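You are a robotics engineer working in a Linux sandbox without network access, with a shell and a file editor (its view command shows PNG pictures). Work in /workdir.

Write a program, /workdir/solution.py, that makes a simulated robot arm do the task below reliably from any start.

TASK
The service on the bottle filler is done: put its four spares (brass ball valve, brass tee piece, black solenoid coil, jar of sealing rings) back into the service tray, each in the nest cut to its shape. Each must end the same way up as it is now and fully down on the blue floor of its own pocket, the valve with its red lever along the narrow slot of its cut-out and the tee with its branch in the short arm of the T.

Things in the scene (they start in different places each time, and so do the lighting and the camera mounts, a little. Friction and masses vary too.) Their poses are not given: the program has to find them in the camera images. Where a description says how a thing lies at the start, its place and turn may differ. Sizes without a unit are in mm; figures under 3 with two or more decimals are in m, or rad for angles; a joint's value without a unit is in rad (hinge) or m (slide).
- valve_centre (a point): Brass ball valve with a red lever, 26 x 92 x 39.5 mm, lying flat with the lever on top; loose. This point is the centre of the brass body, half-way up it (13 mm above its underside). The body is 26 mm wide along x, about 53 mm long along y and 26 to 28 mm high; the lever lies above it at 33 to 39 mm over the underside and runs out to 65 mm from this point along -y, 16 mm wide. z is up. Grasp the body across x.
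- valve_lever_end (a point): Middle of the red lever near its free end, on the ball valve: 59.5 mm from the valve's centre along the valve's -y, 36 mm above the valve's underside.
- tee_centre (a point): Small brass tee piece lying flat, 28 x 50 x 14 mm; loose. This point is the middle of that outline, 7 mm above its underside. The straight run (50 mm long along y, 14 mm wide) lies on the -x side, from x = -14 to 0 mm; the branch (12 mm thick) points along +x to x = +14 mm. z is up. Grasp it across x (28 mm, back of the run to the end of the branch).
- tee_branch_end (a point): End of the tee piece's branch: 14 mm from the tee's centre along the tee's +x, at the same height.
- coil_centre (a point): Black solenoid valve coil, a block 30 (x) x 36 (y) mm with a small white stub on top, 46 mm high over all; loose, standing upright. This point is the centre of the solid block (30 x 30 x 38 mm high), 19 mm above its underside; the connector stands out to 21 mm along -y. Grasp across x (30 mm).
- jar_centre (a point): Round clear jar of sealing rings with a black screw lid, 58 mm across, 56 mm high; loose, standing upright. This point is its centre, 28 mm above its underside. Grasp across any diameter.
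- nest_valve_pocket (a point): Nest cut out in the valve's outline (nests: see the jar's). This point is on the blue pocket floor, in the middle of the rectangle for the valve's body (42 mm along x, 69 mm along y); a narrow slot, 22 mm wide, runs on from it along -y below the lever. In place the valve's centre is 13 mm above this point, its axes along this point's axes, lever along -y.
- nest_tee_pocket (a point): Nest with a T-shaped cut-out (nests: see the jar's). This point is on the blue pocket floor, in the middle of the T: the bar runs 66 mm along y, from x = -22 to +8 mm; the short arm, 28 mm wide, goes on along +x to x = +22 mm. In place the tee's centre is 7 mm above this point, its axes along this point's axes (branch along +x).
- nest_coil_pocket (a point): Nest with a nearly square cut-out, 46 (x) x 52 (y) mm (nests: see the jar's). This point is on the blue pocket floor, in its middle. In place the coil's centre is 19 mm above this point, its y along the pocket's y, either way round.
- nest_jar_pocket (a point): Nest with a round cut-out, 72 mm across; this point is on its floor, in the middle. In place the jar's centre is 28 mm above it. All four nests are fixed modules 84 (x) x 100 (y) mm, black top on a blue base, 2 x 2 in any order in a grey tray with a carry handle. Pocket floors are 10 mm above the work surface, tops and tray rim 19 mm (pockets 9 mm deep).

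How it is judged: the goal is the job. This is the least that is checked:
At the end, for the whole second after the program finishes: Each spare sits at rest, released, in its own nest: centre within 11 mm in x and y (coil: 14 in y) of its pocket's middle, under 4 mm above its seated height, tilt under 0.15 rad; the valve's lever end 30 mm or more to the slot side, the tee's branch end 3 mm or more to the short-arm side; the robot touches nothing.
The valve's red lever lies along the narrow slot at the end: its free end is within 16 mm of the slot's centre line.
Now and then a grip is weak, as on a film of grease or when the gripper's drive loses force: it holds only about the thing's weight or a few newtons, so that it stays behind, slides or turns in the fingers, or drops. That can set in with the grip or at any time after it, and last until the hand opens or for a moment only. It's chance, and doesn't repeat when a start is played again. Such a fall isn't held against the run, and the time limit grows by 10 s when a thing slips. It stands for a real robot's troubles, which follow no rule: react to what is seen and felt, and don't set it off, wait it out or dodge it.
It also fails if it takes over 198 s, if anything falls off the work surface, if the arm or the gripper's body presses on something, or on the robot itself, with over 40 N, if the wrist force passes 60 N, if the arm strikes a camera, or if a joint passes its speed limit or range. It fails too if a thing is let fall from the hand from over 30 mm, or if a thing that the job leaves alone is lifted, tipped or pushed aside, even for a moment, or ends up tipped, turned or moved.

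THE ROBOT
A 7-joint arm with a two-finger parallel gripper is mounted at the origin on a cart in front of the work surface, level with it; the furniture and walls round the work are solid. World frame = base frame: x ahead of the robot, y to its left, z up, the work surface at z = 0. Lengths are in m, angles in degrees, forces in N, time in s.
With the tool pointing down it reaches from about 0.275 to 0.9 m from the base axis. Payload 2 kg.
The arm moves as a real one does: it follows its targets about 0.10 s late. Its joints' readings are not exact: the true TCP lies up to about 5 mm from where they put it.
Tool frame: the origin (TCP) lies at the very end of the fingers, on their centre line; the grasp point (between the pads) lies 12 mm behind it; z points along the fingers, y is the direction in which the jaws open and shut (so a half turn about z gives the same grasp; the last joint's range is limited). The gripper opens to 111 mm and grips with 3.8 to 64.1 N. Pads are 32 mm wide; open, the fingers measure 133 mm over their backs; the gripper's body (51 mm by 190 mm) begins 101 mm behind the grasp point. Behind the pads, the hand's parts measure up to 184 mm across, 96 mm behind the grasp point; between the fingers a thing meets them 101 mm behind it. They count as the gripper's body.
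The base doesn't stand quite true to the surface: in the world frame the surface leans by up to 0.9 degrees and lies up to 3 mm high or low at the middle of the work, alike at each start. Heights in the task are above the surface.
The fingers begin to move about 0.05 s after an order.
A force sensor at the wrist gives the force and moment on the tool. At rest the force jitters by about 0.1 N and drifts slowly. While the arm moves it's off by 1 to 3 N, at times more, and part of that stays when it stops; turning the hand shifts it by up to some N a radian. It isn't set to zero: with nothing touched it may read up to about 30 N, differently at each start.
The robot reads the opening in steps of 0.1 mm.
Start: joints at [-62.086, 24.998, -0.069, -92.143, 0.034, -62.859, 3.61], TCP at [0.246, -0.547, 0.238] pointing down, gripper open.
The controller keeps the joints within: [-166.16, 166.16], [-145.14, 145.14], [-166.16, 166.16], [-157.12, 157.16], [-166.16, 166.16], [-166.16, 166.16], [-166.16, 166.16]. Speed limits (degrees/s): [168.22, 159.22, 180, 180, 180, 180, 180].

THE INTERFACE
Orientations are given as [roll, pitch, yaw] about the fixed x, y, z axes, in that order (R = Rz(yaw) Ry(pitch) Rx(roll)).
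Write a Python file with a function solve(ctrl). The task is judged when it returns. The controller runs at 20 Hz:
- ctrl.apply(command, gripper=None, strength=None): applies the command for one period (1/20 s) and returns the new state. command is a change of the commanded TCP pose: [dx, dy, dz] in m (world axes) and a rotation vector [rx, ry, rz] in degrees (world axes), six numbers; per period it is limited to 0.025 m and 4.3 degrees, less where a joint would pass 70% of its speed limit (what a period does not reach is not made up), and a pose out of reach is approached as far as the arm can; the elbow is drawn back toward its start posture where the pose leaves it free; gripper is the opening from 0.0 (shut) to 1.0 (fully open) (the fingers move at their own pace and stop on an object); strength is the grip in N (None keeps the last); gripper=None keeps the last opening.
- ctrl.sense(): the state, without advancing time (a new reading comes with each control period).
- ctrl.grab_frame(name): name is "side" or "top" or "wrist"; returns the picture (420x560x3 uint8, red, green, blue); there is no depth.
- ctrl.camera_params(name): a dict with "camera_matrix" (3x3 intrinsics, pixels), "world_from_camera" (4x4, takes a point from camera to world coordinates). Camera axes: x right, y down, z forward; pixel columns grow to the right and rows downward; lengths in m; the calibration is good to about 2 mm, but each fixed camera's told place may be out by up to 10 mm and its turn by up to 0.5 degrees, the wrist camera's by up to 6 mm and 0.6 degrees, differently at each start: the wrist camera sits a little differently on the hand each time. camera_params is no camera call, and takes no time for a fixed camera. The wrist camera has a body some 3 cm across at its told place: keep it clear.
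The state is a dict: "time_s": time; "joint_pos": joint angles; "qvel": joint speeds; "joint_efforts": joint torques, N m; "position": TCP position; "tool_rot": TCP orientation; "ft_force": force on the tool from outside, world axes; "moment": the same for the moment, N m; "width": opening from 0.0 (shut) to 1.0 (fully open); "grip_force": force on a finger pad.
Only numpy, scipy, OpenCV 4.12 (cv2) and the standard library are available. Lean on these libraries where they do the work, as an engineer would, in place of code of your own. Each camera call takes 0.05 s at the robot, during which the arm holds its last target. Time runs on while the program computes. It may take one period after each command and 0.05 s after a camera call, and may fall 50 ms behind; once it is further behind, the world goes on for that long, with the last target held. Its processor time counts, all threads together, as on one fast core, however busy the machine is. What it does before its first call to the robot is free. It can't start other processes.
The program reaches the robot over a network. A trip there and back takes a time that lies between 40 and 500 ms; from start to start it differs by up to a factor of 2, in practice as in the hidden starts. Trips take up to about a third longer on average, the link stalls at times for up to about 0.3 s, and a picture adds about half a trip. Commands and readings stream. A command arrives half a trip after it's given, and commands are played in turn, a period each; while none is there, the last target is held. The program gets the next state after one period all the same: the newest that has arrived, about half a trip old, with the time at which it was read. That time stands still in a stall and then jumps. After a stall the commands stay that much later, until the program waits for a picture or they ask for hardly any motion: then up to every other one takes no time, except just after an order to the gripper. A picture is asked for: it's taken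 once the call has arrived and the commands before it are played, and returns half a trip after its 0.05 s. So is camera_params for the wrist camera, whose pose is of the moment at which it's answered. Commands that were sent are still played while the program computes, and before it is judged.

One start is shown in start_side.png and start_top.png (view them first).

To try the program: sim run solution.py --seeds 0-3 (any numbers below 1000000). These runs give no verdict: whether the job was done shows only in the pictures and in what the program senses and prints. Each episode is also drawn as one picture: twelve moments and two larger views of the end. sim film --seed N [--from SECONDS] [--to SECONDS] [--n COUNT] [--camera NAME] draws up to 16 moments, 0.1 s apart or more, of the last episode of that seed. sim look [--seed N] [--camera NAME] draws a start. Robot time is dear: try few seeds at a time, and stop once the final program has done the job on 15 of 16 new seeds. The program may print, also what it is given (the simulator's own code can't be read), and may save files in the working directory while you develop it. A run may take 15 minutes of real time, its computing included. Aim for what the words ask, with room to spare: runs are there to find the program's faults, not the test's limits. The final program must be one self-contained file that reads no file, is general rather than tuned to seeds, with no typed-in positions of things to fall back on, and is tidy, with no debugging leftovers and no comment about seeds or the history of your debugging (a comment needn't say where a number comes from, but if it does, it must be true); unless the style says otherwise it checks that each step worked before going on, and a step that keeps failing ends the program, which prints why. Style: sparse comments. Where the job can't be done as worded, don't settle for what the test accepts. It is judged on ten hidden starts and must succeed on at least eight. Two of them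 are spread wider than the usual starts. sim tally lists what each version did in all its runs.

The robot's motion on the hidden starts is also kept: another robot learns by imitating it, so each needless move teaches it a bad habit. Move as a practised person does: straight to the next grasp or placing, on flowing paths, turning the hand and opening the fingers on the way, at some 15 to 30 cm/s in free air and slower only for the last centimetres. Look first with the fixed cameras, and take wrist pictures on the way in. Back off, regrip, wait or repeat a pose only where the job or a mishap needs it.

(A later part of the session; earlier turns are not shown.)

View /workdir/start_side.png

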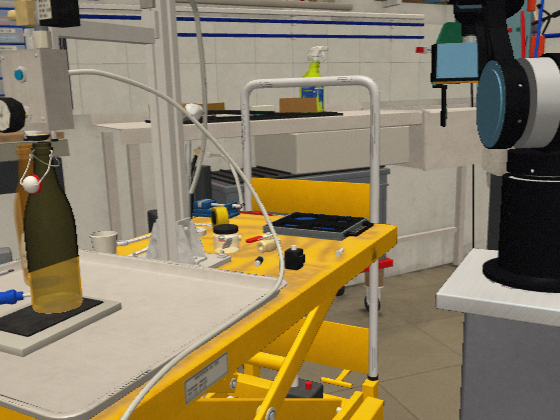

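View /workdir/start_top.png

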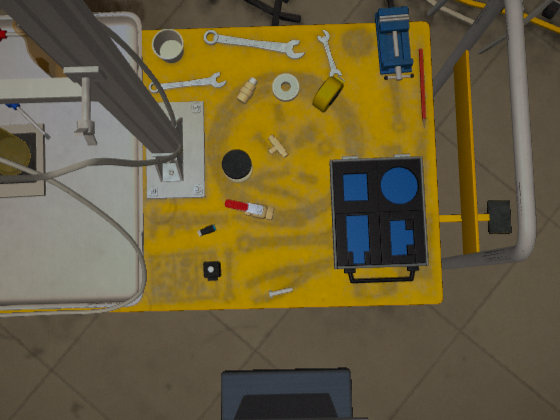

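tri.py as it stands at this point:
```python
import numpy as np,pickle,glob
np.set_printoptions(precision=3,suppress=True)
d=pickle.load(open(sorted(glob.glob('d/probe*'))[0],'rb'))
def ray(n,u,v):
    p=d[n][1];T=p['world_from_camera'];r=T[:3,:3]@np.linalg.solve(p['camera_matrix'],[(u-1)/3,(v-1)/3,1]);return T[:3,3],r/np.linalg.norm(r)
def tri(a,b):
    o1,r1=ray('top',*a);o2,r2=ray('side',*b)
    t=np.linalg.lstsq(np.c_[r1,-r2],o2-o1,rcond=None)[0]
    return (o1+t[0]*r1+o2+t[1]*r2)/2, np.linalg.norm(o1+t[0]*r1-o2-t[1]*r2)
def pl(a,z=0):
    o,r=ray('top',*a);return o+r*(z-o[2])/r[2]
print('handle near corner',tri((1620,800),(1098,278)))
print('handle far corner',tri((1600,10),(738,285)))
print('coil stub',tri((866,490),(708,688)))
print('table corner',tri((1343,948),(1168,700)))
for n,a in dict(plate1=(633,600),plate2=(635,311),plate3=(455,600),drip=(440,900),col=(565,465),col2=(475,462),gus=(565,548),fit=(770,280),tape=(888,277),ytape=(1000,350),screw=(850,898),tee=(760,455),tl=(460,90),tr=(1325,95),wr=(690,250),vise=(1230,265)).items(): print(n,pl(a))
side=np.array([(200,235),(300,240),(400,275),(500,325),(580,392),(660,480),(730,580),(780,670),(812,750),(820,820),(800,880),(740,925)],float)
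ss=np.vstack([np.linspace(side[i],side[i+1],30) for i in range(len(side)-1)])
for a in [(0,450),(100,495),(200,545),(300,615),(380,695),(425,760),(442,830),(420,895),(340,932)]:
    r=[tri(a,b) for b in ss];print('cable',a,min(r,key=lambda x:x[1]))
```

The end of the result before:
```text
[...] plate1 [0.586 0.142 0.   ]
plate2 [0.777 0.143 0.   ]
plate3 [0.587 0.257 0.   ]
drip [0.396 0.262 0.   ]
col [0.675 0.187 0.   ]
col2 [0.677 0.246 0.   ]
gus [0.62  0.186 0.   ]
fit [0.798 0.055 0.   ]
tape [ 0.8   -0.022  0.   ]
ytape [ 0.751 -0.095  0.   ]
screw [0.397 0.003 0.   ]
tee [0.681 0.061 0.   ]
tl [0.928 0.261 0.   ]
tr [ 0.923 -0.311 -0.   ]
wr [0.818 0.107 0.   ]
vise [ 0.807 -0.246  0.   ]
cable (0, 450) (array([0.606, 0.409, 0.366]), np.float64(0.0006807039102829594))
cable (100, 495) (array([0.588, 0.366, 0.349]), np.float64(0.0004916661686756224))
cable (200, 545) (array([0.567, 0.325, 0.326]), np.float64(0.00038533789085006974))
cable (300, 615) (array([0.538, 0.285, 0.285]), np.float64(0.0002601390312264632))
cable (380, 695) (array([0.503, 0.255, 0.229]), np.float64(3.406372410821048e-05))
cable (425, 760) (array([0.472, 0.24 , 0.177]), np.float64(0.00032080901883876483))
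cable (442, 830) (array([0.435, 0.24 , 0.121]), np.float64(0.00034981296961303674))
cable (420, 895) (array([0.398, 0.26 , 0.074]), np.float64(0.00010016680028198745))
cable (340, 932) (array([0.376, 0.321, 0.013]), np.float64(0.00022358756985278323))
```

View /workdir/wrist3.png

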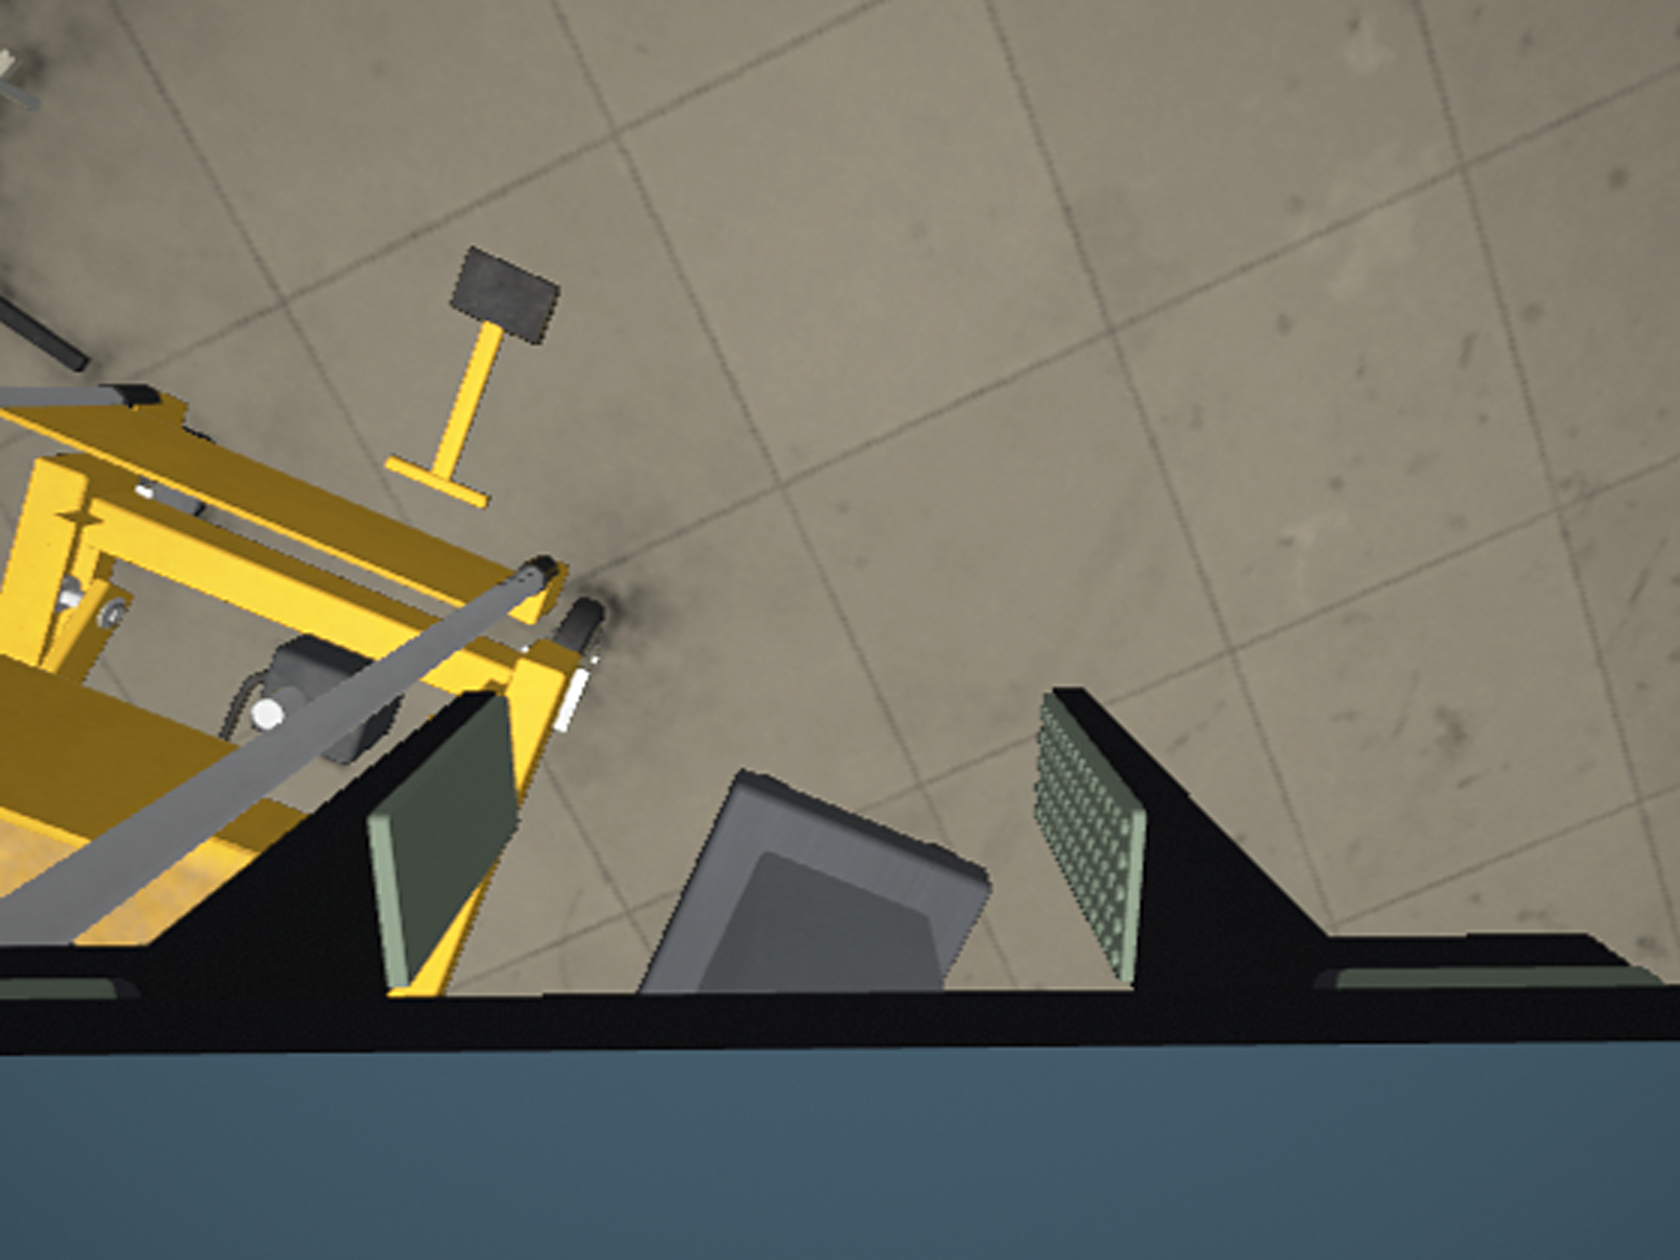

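```bash
cd /workdir; cat > survey.py <<'E'
import numpy as np, pickle
from scipy.spatial.transform import Rotation as Rot
def solve(ctrl):
    np.set_printoptions(precision=4,suppress=True)
    log=[];pics=[]
    s=ctrl.sense(); cur=np.r_[s['position'],s['tool_rot'][2]]
    def ap(c,**k):
        s=ctrl.apply(c,**k);log.append((cur.copy(),s));return s
    def hold(n,**k):
        for _ in range(n): s=ap(np.zeros(6),**k)
        return s
    def go(*p,v=0.25,**k):
        a=cur.copy();d=np.array(p)-a
        n=int(max(np.linalg.norm(d[:3])/v,abs(d[3])/60,0.3)*1.5*20)+1
        for i in range(1,n+1):
            t=i/n;q=a+d*(3*t*t-2*t**3);e=q-cur;cur[:]=q
            ap([*e[:3],0,0,e[3]],**k)
    def pic(name,cam='wrist'):
        hold(4);im=ctrl.grab_frame(cam);s=ctrl.sense();pics.append((name,im,ctrl.camera_params(cam) if len(pics)<4 else None,s,ctrl.sense()))
    def touch():
        f0=hold(12)['ft_force'][2]
        for i in range(140):
            cur[2]-=0.0002;s=ap([0,0,-0.0002,0,0,0])
            if s['ft_force'][2]-f0>3:break
        s=hold(12);print('touch',cur,s['position'],s['ft_force'][2]-f0)
    pic('top','top');pic('start')
    go(0.28,-0.3,0.22,-45); go(0.5,-0.15,0.15,0);pic('tray15')
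    go(0.55,-0.15,0.08,0);pic('tray8')
    go(0.55,-0.15,0.08,90);pic('tray8b')
    go(0.55,0.06,0.16,90);pic('left')
    go(0.45,0.08,0.16,60);pic('left2')
    go(0.45,0.11,0.08,-40,gripper=0.45);pic('valve')
    go(0.54,0.06,0.11,0,gripper=0.8);pic('jar')
    go(0.645,-0.006,0.09,40,gripper=0.45);pic('coil')
    go(0.68,0.06,0.07,-60);pic('tee')
    go(0.70,-0.04,0.08,0,gripper=0.0);go(0.71,-0.045,0.016,0);touch();pic('touch1')
    go(0.70,-0.045,0.1,0);go(0.45,-0.02,0.1,0);go(0.45,-0.02,0.016,0);touch();pic('touch2')
    go(0.45,-0.02,0.1,0);go(0.52,0.2,0.1,90)if False else None
    go(0.41,-0.26,0.1,0);go(0.41,-0.26,0.016,0);touch();pic('touch3')
    go(0.41,-0.26,0.05,0)
    pickle.dump((log,pics),open('d/survey.pkl','wb'))
E
sed -i 's/;go(0.52,0.2,0.1,90)if False else None//; s/0.41,-0.26,0.1,0/0.41,-0.21,0.1,0/; s/0.41,-0.26,0.016/0.395,-0.21,0.016/; s/0.41,-0.26,0.05/0.395,-0.21,0.05/' survey.py
python3 - <<'E'
exec(open('/workdir/tri.py').read().split("print('handle near")[0])
for a in [(1140,872),(960,835),(985,465),(866,490)]: print(pl(a,0.01))
print(tri((570,440),(715,640)),tri((570,440),(555,595)),tri((555,380),(555,595)))
E
```

```text
[ 0.413 -0.178  0.01 ]
[ 0.436 -0.066  0.01 ]
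[ 0.672 -0.084  0.01 ]
[ 0.656 -0.007  0.01 ]
(array([0.612, 0.139, 0.112]), np.float64(0.12175999587876601)) (array([0.659, 0.166, 0.134]), np.float64(0.006112460327367672)) (array([0.68 , 0.165, 0.136]), np.float64(0.03945419626749882))
```

```bash
cd /workdir; sed -i 's/0.395,-0.21/0.392,-0.225/g' survey.py; sim run survey.py --seeds 0; cat > v.py <<'E'
import pickle,cv2,numpy as np
log,pics=pickle.load(open('d/survey.pkl','rb'))
im=[p[1][...,::-1] for p in pics[2:]]
cv2.imwrite('m.png',np.vstack([np.hstack(im[i*3:i*3+3]) for i in range(4)]))
E
python3 v.py
```

View /workdir/m.png

```text
seed 0: ran (50.85 s)
  peaks (forces smoothed over 0.04 s; joint_speed as a share of its limit): {'wrist_N': 44.18, 'joint_speed': 0.31}
  printed:
    touch [ 0.71   -0.045   0.0044  0.    ] [ 0.7101 -0.0455  0.0073] 23.776638916127396
    touch [ 0.45   -0.02    0.0012  0.    ] [ 0.4501 -0.0204  0.0034] 42.29424907114089
    touch [ 0.392  -0.225  -0.0006  0.    ] [ 0.3921 -0.2255  0.0016] 44.02253386373305
seed 0 drawn, picture: /workdir/pics/film_3_0.png
1 run
```

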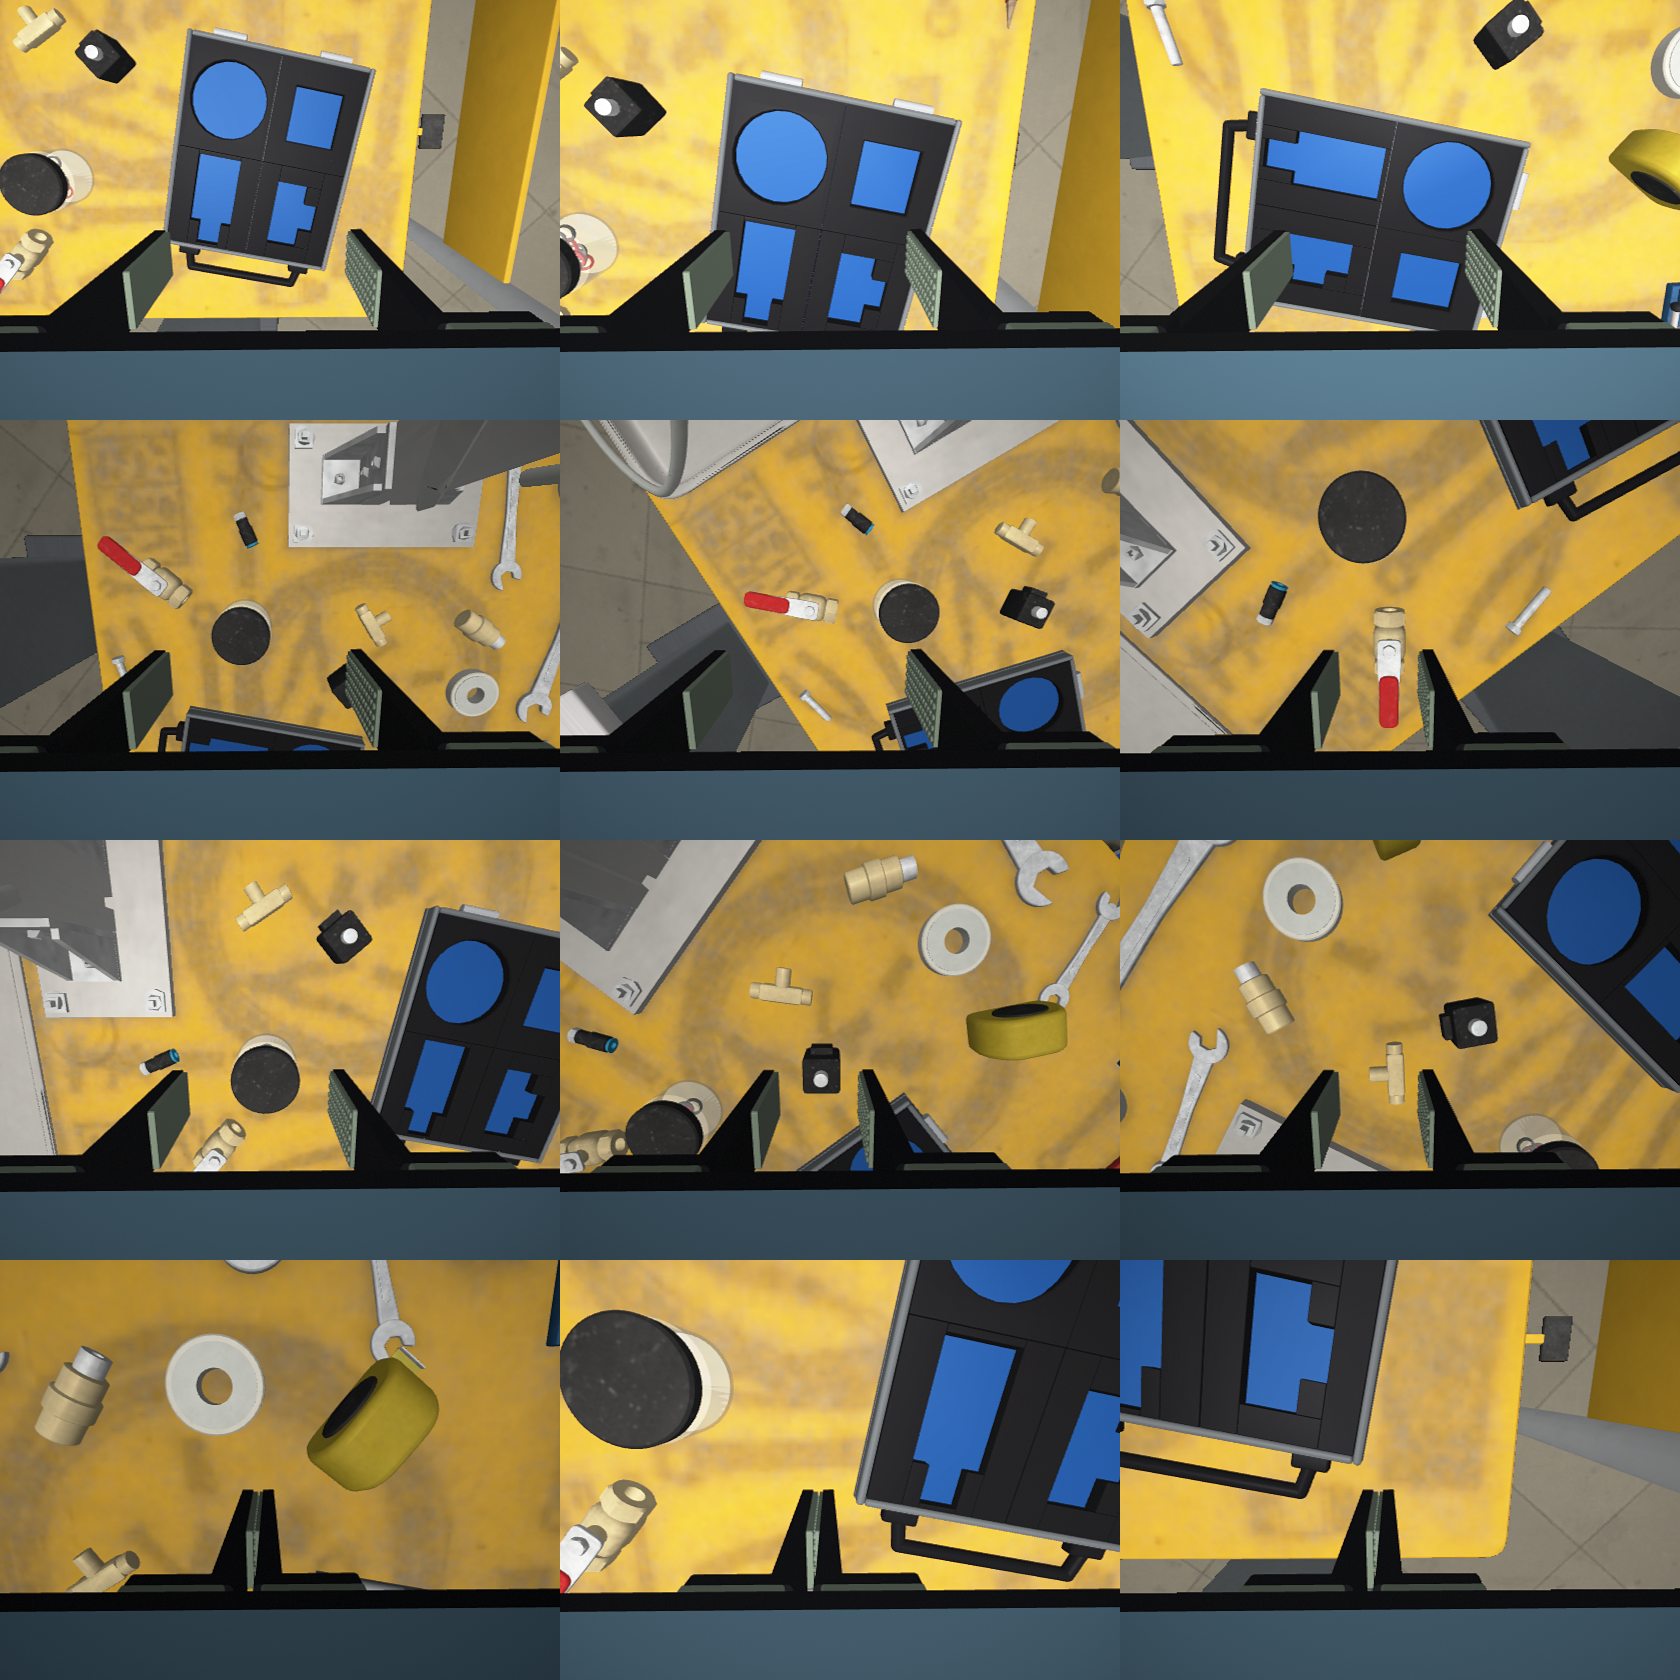

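```bash
cd /workdir; cat > v.py <<'E'
import pickle,cv2,numpy as np
from scipy.spatial.transform import Rotation as Rot
np.set_printoptions(precision=4,suppress=True,linewidth=200)
log,pics=pickle.load(open('d/survey.pkl','rb'))
P={p[0]:p for p in pics}
def crop(n,u,v,r=70): return cv2.resize(cv2.getRectSubPix(np.ascontiguousarray(P[n][1][...,::-1]),(2*r,2*r),(u,v)),(420,420),interpolation=cv2.INTER_CUBIC)
c=[crop('valve',268,245),crop('left2',230,187,55),crop('touch2',70,265),crop('left',145,152,55),crop('tee',268,232,40),crop('coil',222,148,40),crop('tray15',38,35,35),crop('left',372,205,35),crop('coil',261,228,40),crop('tee',349,182,40),crop('tray8',65,107,50),crop('jar',265,235,50),crop('coil',115,280,60),crop('touch2',90,120,90),crop('touch3',258,280,60),crop('valve',150,183,40)]
cv2.imwrite('m.png',np.vstack([np.hstack(c[i*4:i*4+4]) for i in range(4)]))
def T(s):
    t=np.eye(4);t[:3,:3]=Rot.from_euler('xyz',s['tool_rot'],degrees=True).as_matrix();t[:3,3]=s['position'];return t
for n,im,cp,s,s2 in pics[1:]:
    print(n,s['time_s'],s['position'],s['tool_rot'],s['joint_pos'],s['width'])
    if cp: print(np.linalg.inv(T(s))@cp['world_from_camera'],'\n',np.linalg.inv(T(s2))@cp['world_from_camera'])
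for c,s in log[:130:3]: print(c,round(s['time_s'],3),s['position'],s['tool_rot'],s['ft_force'])
w=[(round(s['time_s'],2),round(s['width'],3)) for c,s in log]
print([x for x,y in zip(w[1:],w) if abs(x[1]-y[1])>.003])
E
python3 v.py
```

View /workdir/m.png

View /workdir/pics/film_3_0.png

```text
start 1.4083 [ 0.2461 -0.5467  0.2382] [-179.9932    0.0477  -65.7748] [-62.0847  24.9981  -0.0657 -92.1887   0.0422 -62.8603   3.6113] 1.0000539665407449
[[ 0.0016 -0.9722 -0.2342  0.0747]
 [ 1.      0.0016  0.0002  0.0119]
 [ 0.0002 -0.2342  0.9722 -0.1966]
 [ 0.      0.      0.      1.    ]] 
 [[ 0.0015 -0.9722 -0.2342  0.0747]
 [ 1.      0.0015  0.0002  0.012 ]
 [ 0.0002 -0.2342  0.9722 -0.1966]
 [ 0.      0.      0.      1.    ]]
tray15 5.6917 [ 0.5001 -0.1509  0.1508] [179.9463  -0.049   -0.0155] [ -20.0429   21.7723    9.6163 -111.4706   -4.9128  -47.0816   -7.7393] 1.0000539665407449
[[ 0.0013 -0.972  -0.2349  0.0748]
 [ 1.      0.0015 -0.0005  0.0119]
 [ 0.0008 -0.2349  0.972  -0.1961]
 [ 0.      0.      0.      1.    ]] 
 [[ 0.0015 -0.9722 -0.2342  0.0747]
 [ 1.      0.0015  0.0002  0.012 ]
 [ 0.0002 -0.2342  0.9722 -0.1966]
 [ 0.      0.      0.      1.    ]]
tray8 7.4167 [ 0.5506 -0.1508  0.0819] [179.9386  -0.1429  -0.0066] [ -16.4337   31.6033    6.8329 -107.0427   -5.4492  -41.5128   -6.5236] 1.0000539665407449
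[[ 0.0015 -0.9717 -0.2363  0.0747]
 [ 1.      0.0017 -0.0006  0.0119]
 [ 0.001  -0.2363  0.9717 -0.1951]
 [ 0.      0.      0.      1.    ]] 
 [[ 0.0015 -0.9722 -0.2342  0.0747]
 [ 1.      0.0015  0.0002  0.012 ]
 [ 0.0002 -0.2342  0.9722 -0.1966]
 [ 0.      0.      0.      1.    ]]
tray8b 10.8583 [ 0.5502 -0.15    0.0806] [-179.9955    0.0336   90.0679] [ -23.3629   30.5423   16.2765 -109.5117  -12.4307  -41.6343  -89.9605] 1.0000539665407449
left 12.9917 [0.5501 0.0585 0.1604] [179.9963   0.0221  89.8874] [   2.2249   23.6288   10.368  -106.639    -5.4164  -50.2037  -74.6741] 1.0000539665407449
left2 14.4833 [0.4499 0.079  0.1601] [-179.9616    0.0399   59.9187] [  15.172    17.2278   -0.5314 -117.4706    0.2194  -45.3579  -45.4085] 1.0000539665407449
valve 17.9167 [0.4504 0.1094 0.0805] [-179.9626   -0.0018  -40.0549] [  31.5378   29.8765  -17.4155 -116.1457   14.7276  -35.998    44.3758] 0.44957726209749954
jar 19.6833 [0.5399 0.0595 0.1105] [179.9941  -0.0145  -0.0035] [  13.0554   29.2124   -3.7293 -107.1906    2.6232  -43.6654    7.9051] 0.7995322899802124
coil 21.5333 [ 0.6449 -0.0056  0.0899] [-179.9816    0.0488   40.1148] [ -1.7485  36.8704   6.9744 -94.8921  -5.5902 -48.6274 -32.5688] 0.44957726209749954
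tee 24.9917 [0.6799 0.0578 0.0701] [179.9525   0.0209 -60.153 ] [ 14.3843  45.2635 -10.6445 -84.3876   9.6798 -51.3     60.9072] 0.44957726209749954
touch1 31.8167 [ 0.7101 -0.0454  0.0073] [179.9756   0.0401   0.0018] [ -2.6229  48.864    3.4154 -84.4445  -3.5606 -46.8371   2.0627] 0.0038316243928764172
touch2 40.25 [ 0.4501 -0.0204  0.0034] [-179.9864    0.0187   -0.0066] [   5.705    34.2845   -4.5502 -122.9999    6.6163  -22.9552   -4.1477] 0.0038316243928764172
touch3 48.675 [ 0.3921 -0.2254  0.0016] [-179.9786   -0.0004    0.0325] [ -21.3866   34.6678   -4.8571 -122.6842    7.1563  -22.9134  -32.0142] 0.0038316243928764172
[  0.2461  -0.5467   0.2382 -65.7734] 0.0 [ 0.2461 -0.5467  0.2382] [-179.9924    0.0494  -65.7734] [  9.3608  18.4081 -30.8602]
[  0.2461  -0.5467   0.2382 -65.7734] 0.017 [ 0.2461 -0.5467  0.2382] [-179.9932    0.0499  -65.7705] [  9.4097  18.4289 -30.8479]
[  0.2461  -0.5467   0.2382 -65.7734] 0.742 [ 0.2461 -0.5467  0.2382] [-179.9933    0.0497  -65.7735] [  9.3755  18.4425 -30.8949]
[  0.2465  -0.5436   0.2379 -65.5088] 1.783 [ 0.2461 -0.5467  0.2382] [-179.9926    0.0454  -65.7692] [  9.1983  18.4112 -30.9213]
[  0.2486  -0.5284   0.2368 -64.2346] 1.933 [ 0.2461 -0.5467  0.2382] [-179.9936    0.0463  -65.7744] [  9.4173  18.4507 -30.8556]
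[  0.252   -0.5034   0.235  -62.1296] 2.083 [ 0.2461 -0.5467  0.2382] [-179.9928    0.0468  -65.7718] [  9.3778  18.3092 -30.8264]
[  0.2564  -0.4715   0.2326 -59.4429] 2.275 [ 0.2463 -0.5411  0.2372] [-179.9943    0.0495  -65.321 ] [  9.5774  18.1387 -30.7667]
[  0.2614  -0.4357   0.23   -56.4238] 2.392 [ 0.2477 -0.533   0.2375] [-179.9905    0.0325  -64.651 ] [  9.0019  17.4189 -30.7728]
[  0.2664  -0.3988   0.2273 -53.3217] 2.558 [ 0.2504 -0.5104  0.235 ] [-179.9902    0.0619  -62.7821] [  8.7207  17.9824 -30.5703]
[  0.2712  -0.364    0.2247 -50.3857] 2.7 [ 0.2545 -0.4814  0.2335] [-179.9874    0.0271  -60.3566] [  8.7472  18.8701 -31.5378]
[  0.2753  -0.334    0.2225 -47.8652] 2.858 [ 0.2599 -0.4444  0.2312] [-179.9791   -0.0084  -57.2367] [  8.6493  17.8416 -30.6563]
[  0.2784  -0.312    0.2209 -46.0094] 3.017 [ 0.2653 -0.4054  0.2285] [-179.9733   -0.0242  -53.9334] [  7.7041  16.9096 -29.7525]
[  0.2799  -0.3008   0.2201 -45.0677] 3.15 [ 0.2697 -0.3737  0.2263] [-179.9694   -0.04    -51.2428] [  8.4009  18.8558 -31.1604]
[  0.2822  -0.2985   0.2193 -44.5512] 3.308 [ 0.2744 -0.3403  0.2241] [-179.9637   -0.0614  -48.4091] [  8.6382  18.0439 -31.0014]
[  0.2929  -0.2912   0.2159 -42.3667] 3.408 [ 0.2769 -0.3233  0.2229] [-179.9676   -0.0746  -46.9472] [  7.1464  18.647  -30.4944]
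[  0.3108  -0.279    0.2102 -38.6984] 3.592 [ 0.2801 -0.3036  0.2211] [-179.9871   -0.05    -45.1907] [  7.3111  19.2371 -30.9619]
[  0.3342  -0.2631   0.2028 -33.9172] 3.758 [ 0.2818 -0.2998  0.2204] [179.9739  -0.0846 -44.6785] [  7.1421  18.1701 -30.5977]
[  0.3612  -0.2446   0.1942 -28.3941] 3.858 [ 0.2856 -0.2976  0.2189] [179.976   -0.102  -43.9234] [  6.9733  17.9292 -30.7314]
[  0.39   -0.225   0.185 -22.5  ] 4.05 [ 0.3051 -0.284   0.2123] [-179.995    -0.032   -39.9414] [  6.9909  17.9965 -30.5225]
[  0.4188  -0.2054   0.1758 -16.6059] 4.225 [ 0.3313 -0.2648  0.2035] [-179.9963    0.0607  -34.4223] [  6.5135  17.1522 -30.4689]
[  0.4458  -0.1869   0.1672 -11.0828] 4.342 [ 0.3516 -0.2505  0.1969] [-179.9953    0.0924  -30.2053] [  5.7606  17.4991 -31.3532]
[ 0.4692 -0.171   0.1598 -6.3016] 4.508 [ 0.3833 -0.2289  0.1868] [-179.9859    0.0908  -23.7226] [  6.1909  17.9179 -31.367 ]
[ 0.4871 -0.1588  0.1541 -2.6333] 4.675 [ 0.4154 -0.2067  0.1765] [-179.9711    0.1077  -17.1365] [  5.4094  16.295  -30.9809]
[ 0.4978 -0.1515  0.1507 -0.4488] 4.808 [ 0.44   -0.1904  0.1688] [-179.9719    0.0804  -12.1804] [  5.0379  16.437  -31.1934]
[ 0.5  -0.15  0.15  0.  ] 4.95 [ 0.4631 -0.1751  0.1616] [-179.9745    0.0549   -7.5181] [  5.4051  17.15   -30.8499]
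[ 0.5  -0.15  0.15  0.  ] 5.075 [ 0.4799 -0.164   0.1564] [-179.9732    0.0417   -4.1355] [  4.8743  16.3719 -31.9183]
[ 0.5091 -0.15    0.1372  0.    ] 6.208 [ 0.5001 -0.1508  0.1503] [179.9855  -0.0084  -0.0295] [  4.3497  16.4224 -30.9803]
[ 0.5284 -0.15    0.1102  0.    ] 6.367 [ 0.5001 -0.1507  0.1503] [179.9897  -0.0055  -0.0197] [  4.3317  16.3601 -30.905 ]
[ 0.5456 -0.15    0.0861  0.    ] 6.517 [ 0.5022 -0.1503  0.1489] [-179.9937   -0.0841    0.0278] [  2.7959  16.059  -30.2306]
[ 0.55 -0.15  0.08  0.  ] 6.617 [ 0.5108 -0.1506  0.1399] [179.984   -0.3335  -0.0946] [  3.6455  16.5002 -29.72  ]
[ 0.55 -0.15  0.08  0.  ] 6.817 [ 0.534  -0.1495  0.1029] [-179.8895    0.0144    0.0033] [  4.8278  15.998  -31.2473]
[ 0.55   -0.15    0.08    1.0985] 7.908 [ 0.5501 -0.1506  0.0804] [179.9909  -0.0068  -0.0106] [  4.4325  16.5078 -30.9036]
[ 0.55   -0.15    0.08    4.1941] 8.067 [ 0.5501 -0.1506  0.0803] [179.9917  -0.0023  -0.0079] [  4.4442  16.4961 -30.8586]
[ 0.55   -0.15    0.08    8.9874] 8.2 [ 0.5502 -0.1503  0.0803] [-179.9711   -0.0117    0.1578] [  4.2959  16.6037 -30.8401]
[ 0.55   -0.15    0.08   15.1788] 8.358 [ 0.5503 -0.1503  0.0803] [-179.9804   -0.0135    1.3532] [  4.1549  15.8713 -30.8601]
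[ 0.55   -0.15    0.08   22.4686] 8.5 [ 0.5506 -0.1504  0.0802] [-179.994    -0.0204    3.7266] [  4.3381  16.2043 -30.7848]
[ 0.55   -0.15    0.08   30.5572] 8.625 [ 0.5506 -0.1501  0.0796] [-179.9721    0.033     7.0477] [  4.0912  15.2168 -31.2624]
[ 0.55   -0.15    0.08   39.1452] 8.792 [ 0.5504 -0.15    0.0793] [-179.9443    0.0637   13.3602] [  4.2931  15.4512 -30.911 ]
[ 0.55   -0.15    0.08   47.9329] 8.958 [ 0.5504 -0.1501  0.0794] [-179.9419    0.0369   21.1592] [  3.3927  14.169  -30.9625]
[ 0.55   -0.15    0.08   56.6208] 9.108 [ 0.5505 -0.1501  0.0794] [-179.9395    0.0181   29.0926] [  3.0338  13.9197 -30.8454]
[ 0.55   -0.15    0.08   64.9092] 9.267 [ 0.5506 -0.1502  0.0794] [-179.9473   -0.0112   38.0629] [  3.9786  13.212  -30.8988]
[ 0.55   -0.15    0.08   72.4986] 9.392 [ 0.5508 -0.1502  0.0794] [-179.9653   -0.0415   45.3497] [  2.9615  12.4868 -30.4752]
[ 0.55   -0.15    0.08   79.0893] 9.558 [ 0.551  -0.1502  0.0794] [179.9963  -0.0755  55.0186] [  4.1357  11.8316 -30.981 ]
[ 0.55   -0.15    0.08   84.3819] 9.708 [ 0.551  -0.1502  0.0795] [179.9878  -0.0773  63.367 ] [  3.842   11.186  -31.2034]
[(14.95, 0.971), (15.0, 0.876), (15.03, 0.8), (15.08, 0.676), (15.12, 0.568), (15.16, 0.508), (15.21, 0.47), (15.24, 0.46), (15.29, 0.453), (18.32, 0.46), (18.38, 0.556), (18.52, 0.784), (18.57, 0.794), (18.62, 0.798), (20.13, 0.782), (20.18, 0.695), (20.24, 0.559), (20.28, 0.496), (20.32, 0.469), (20.4, 0.453), (25.44, 0.393), (25.51, 0.249), (25.55, 0.147), (25.6, 0.052), (25.66, 0.015), (25.71, 0.005)]
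```

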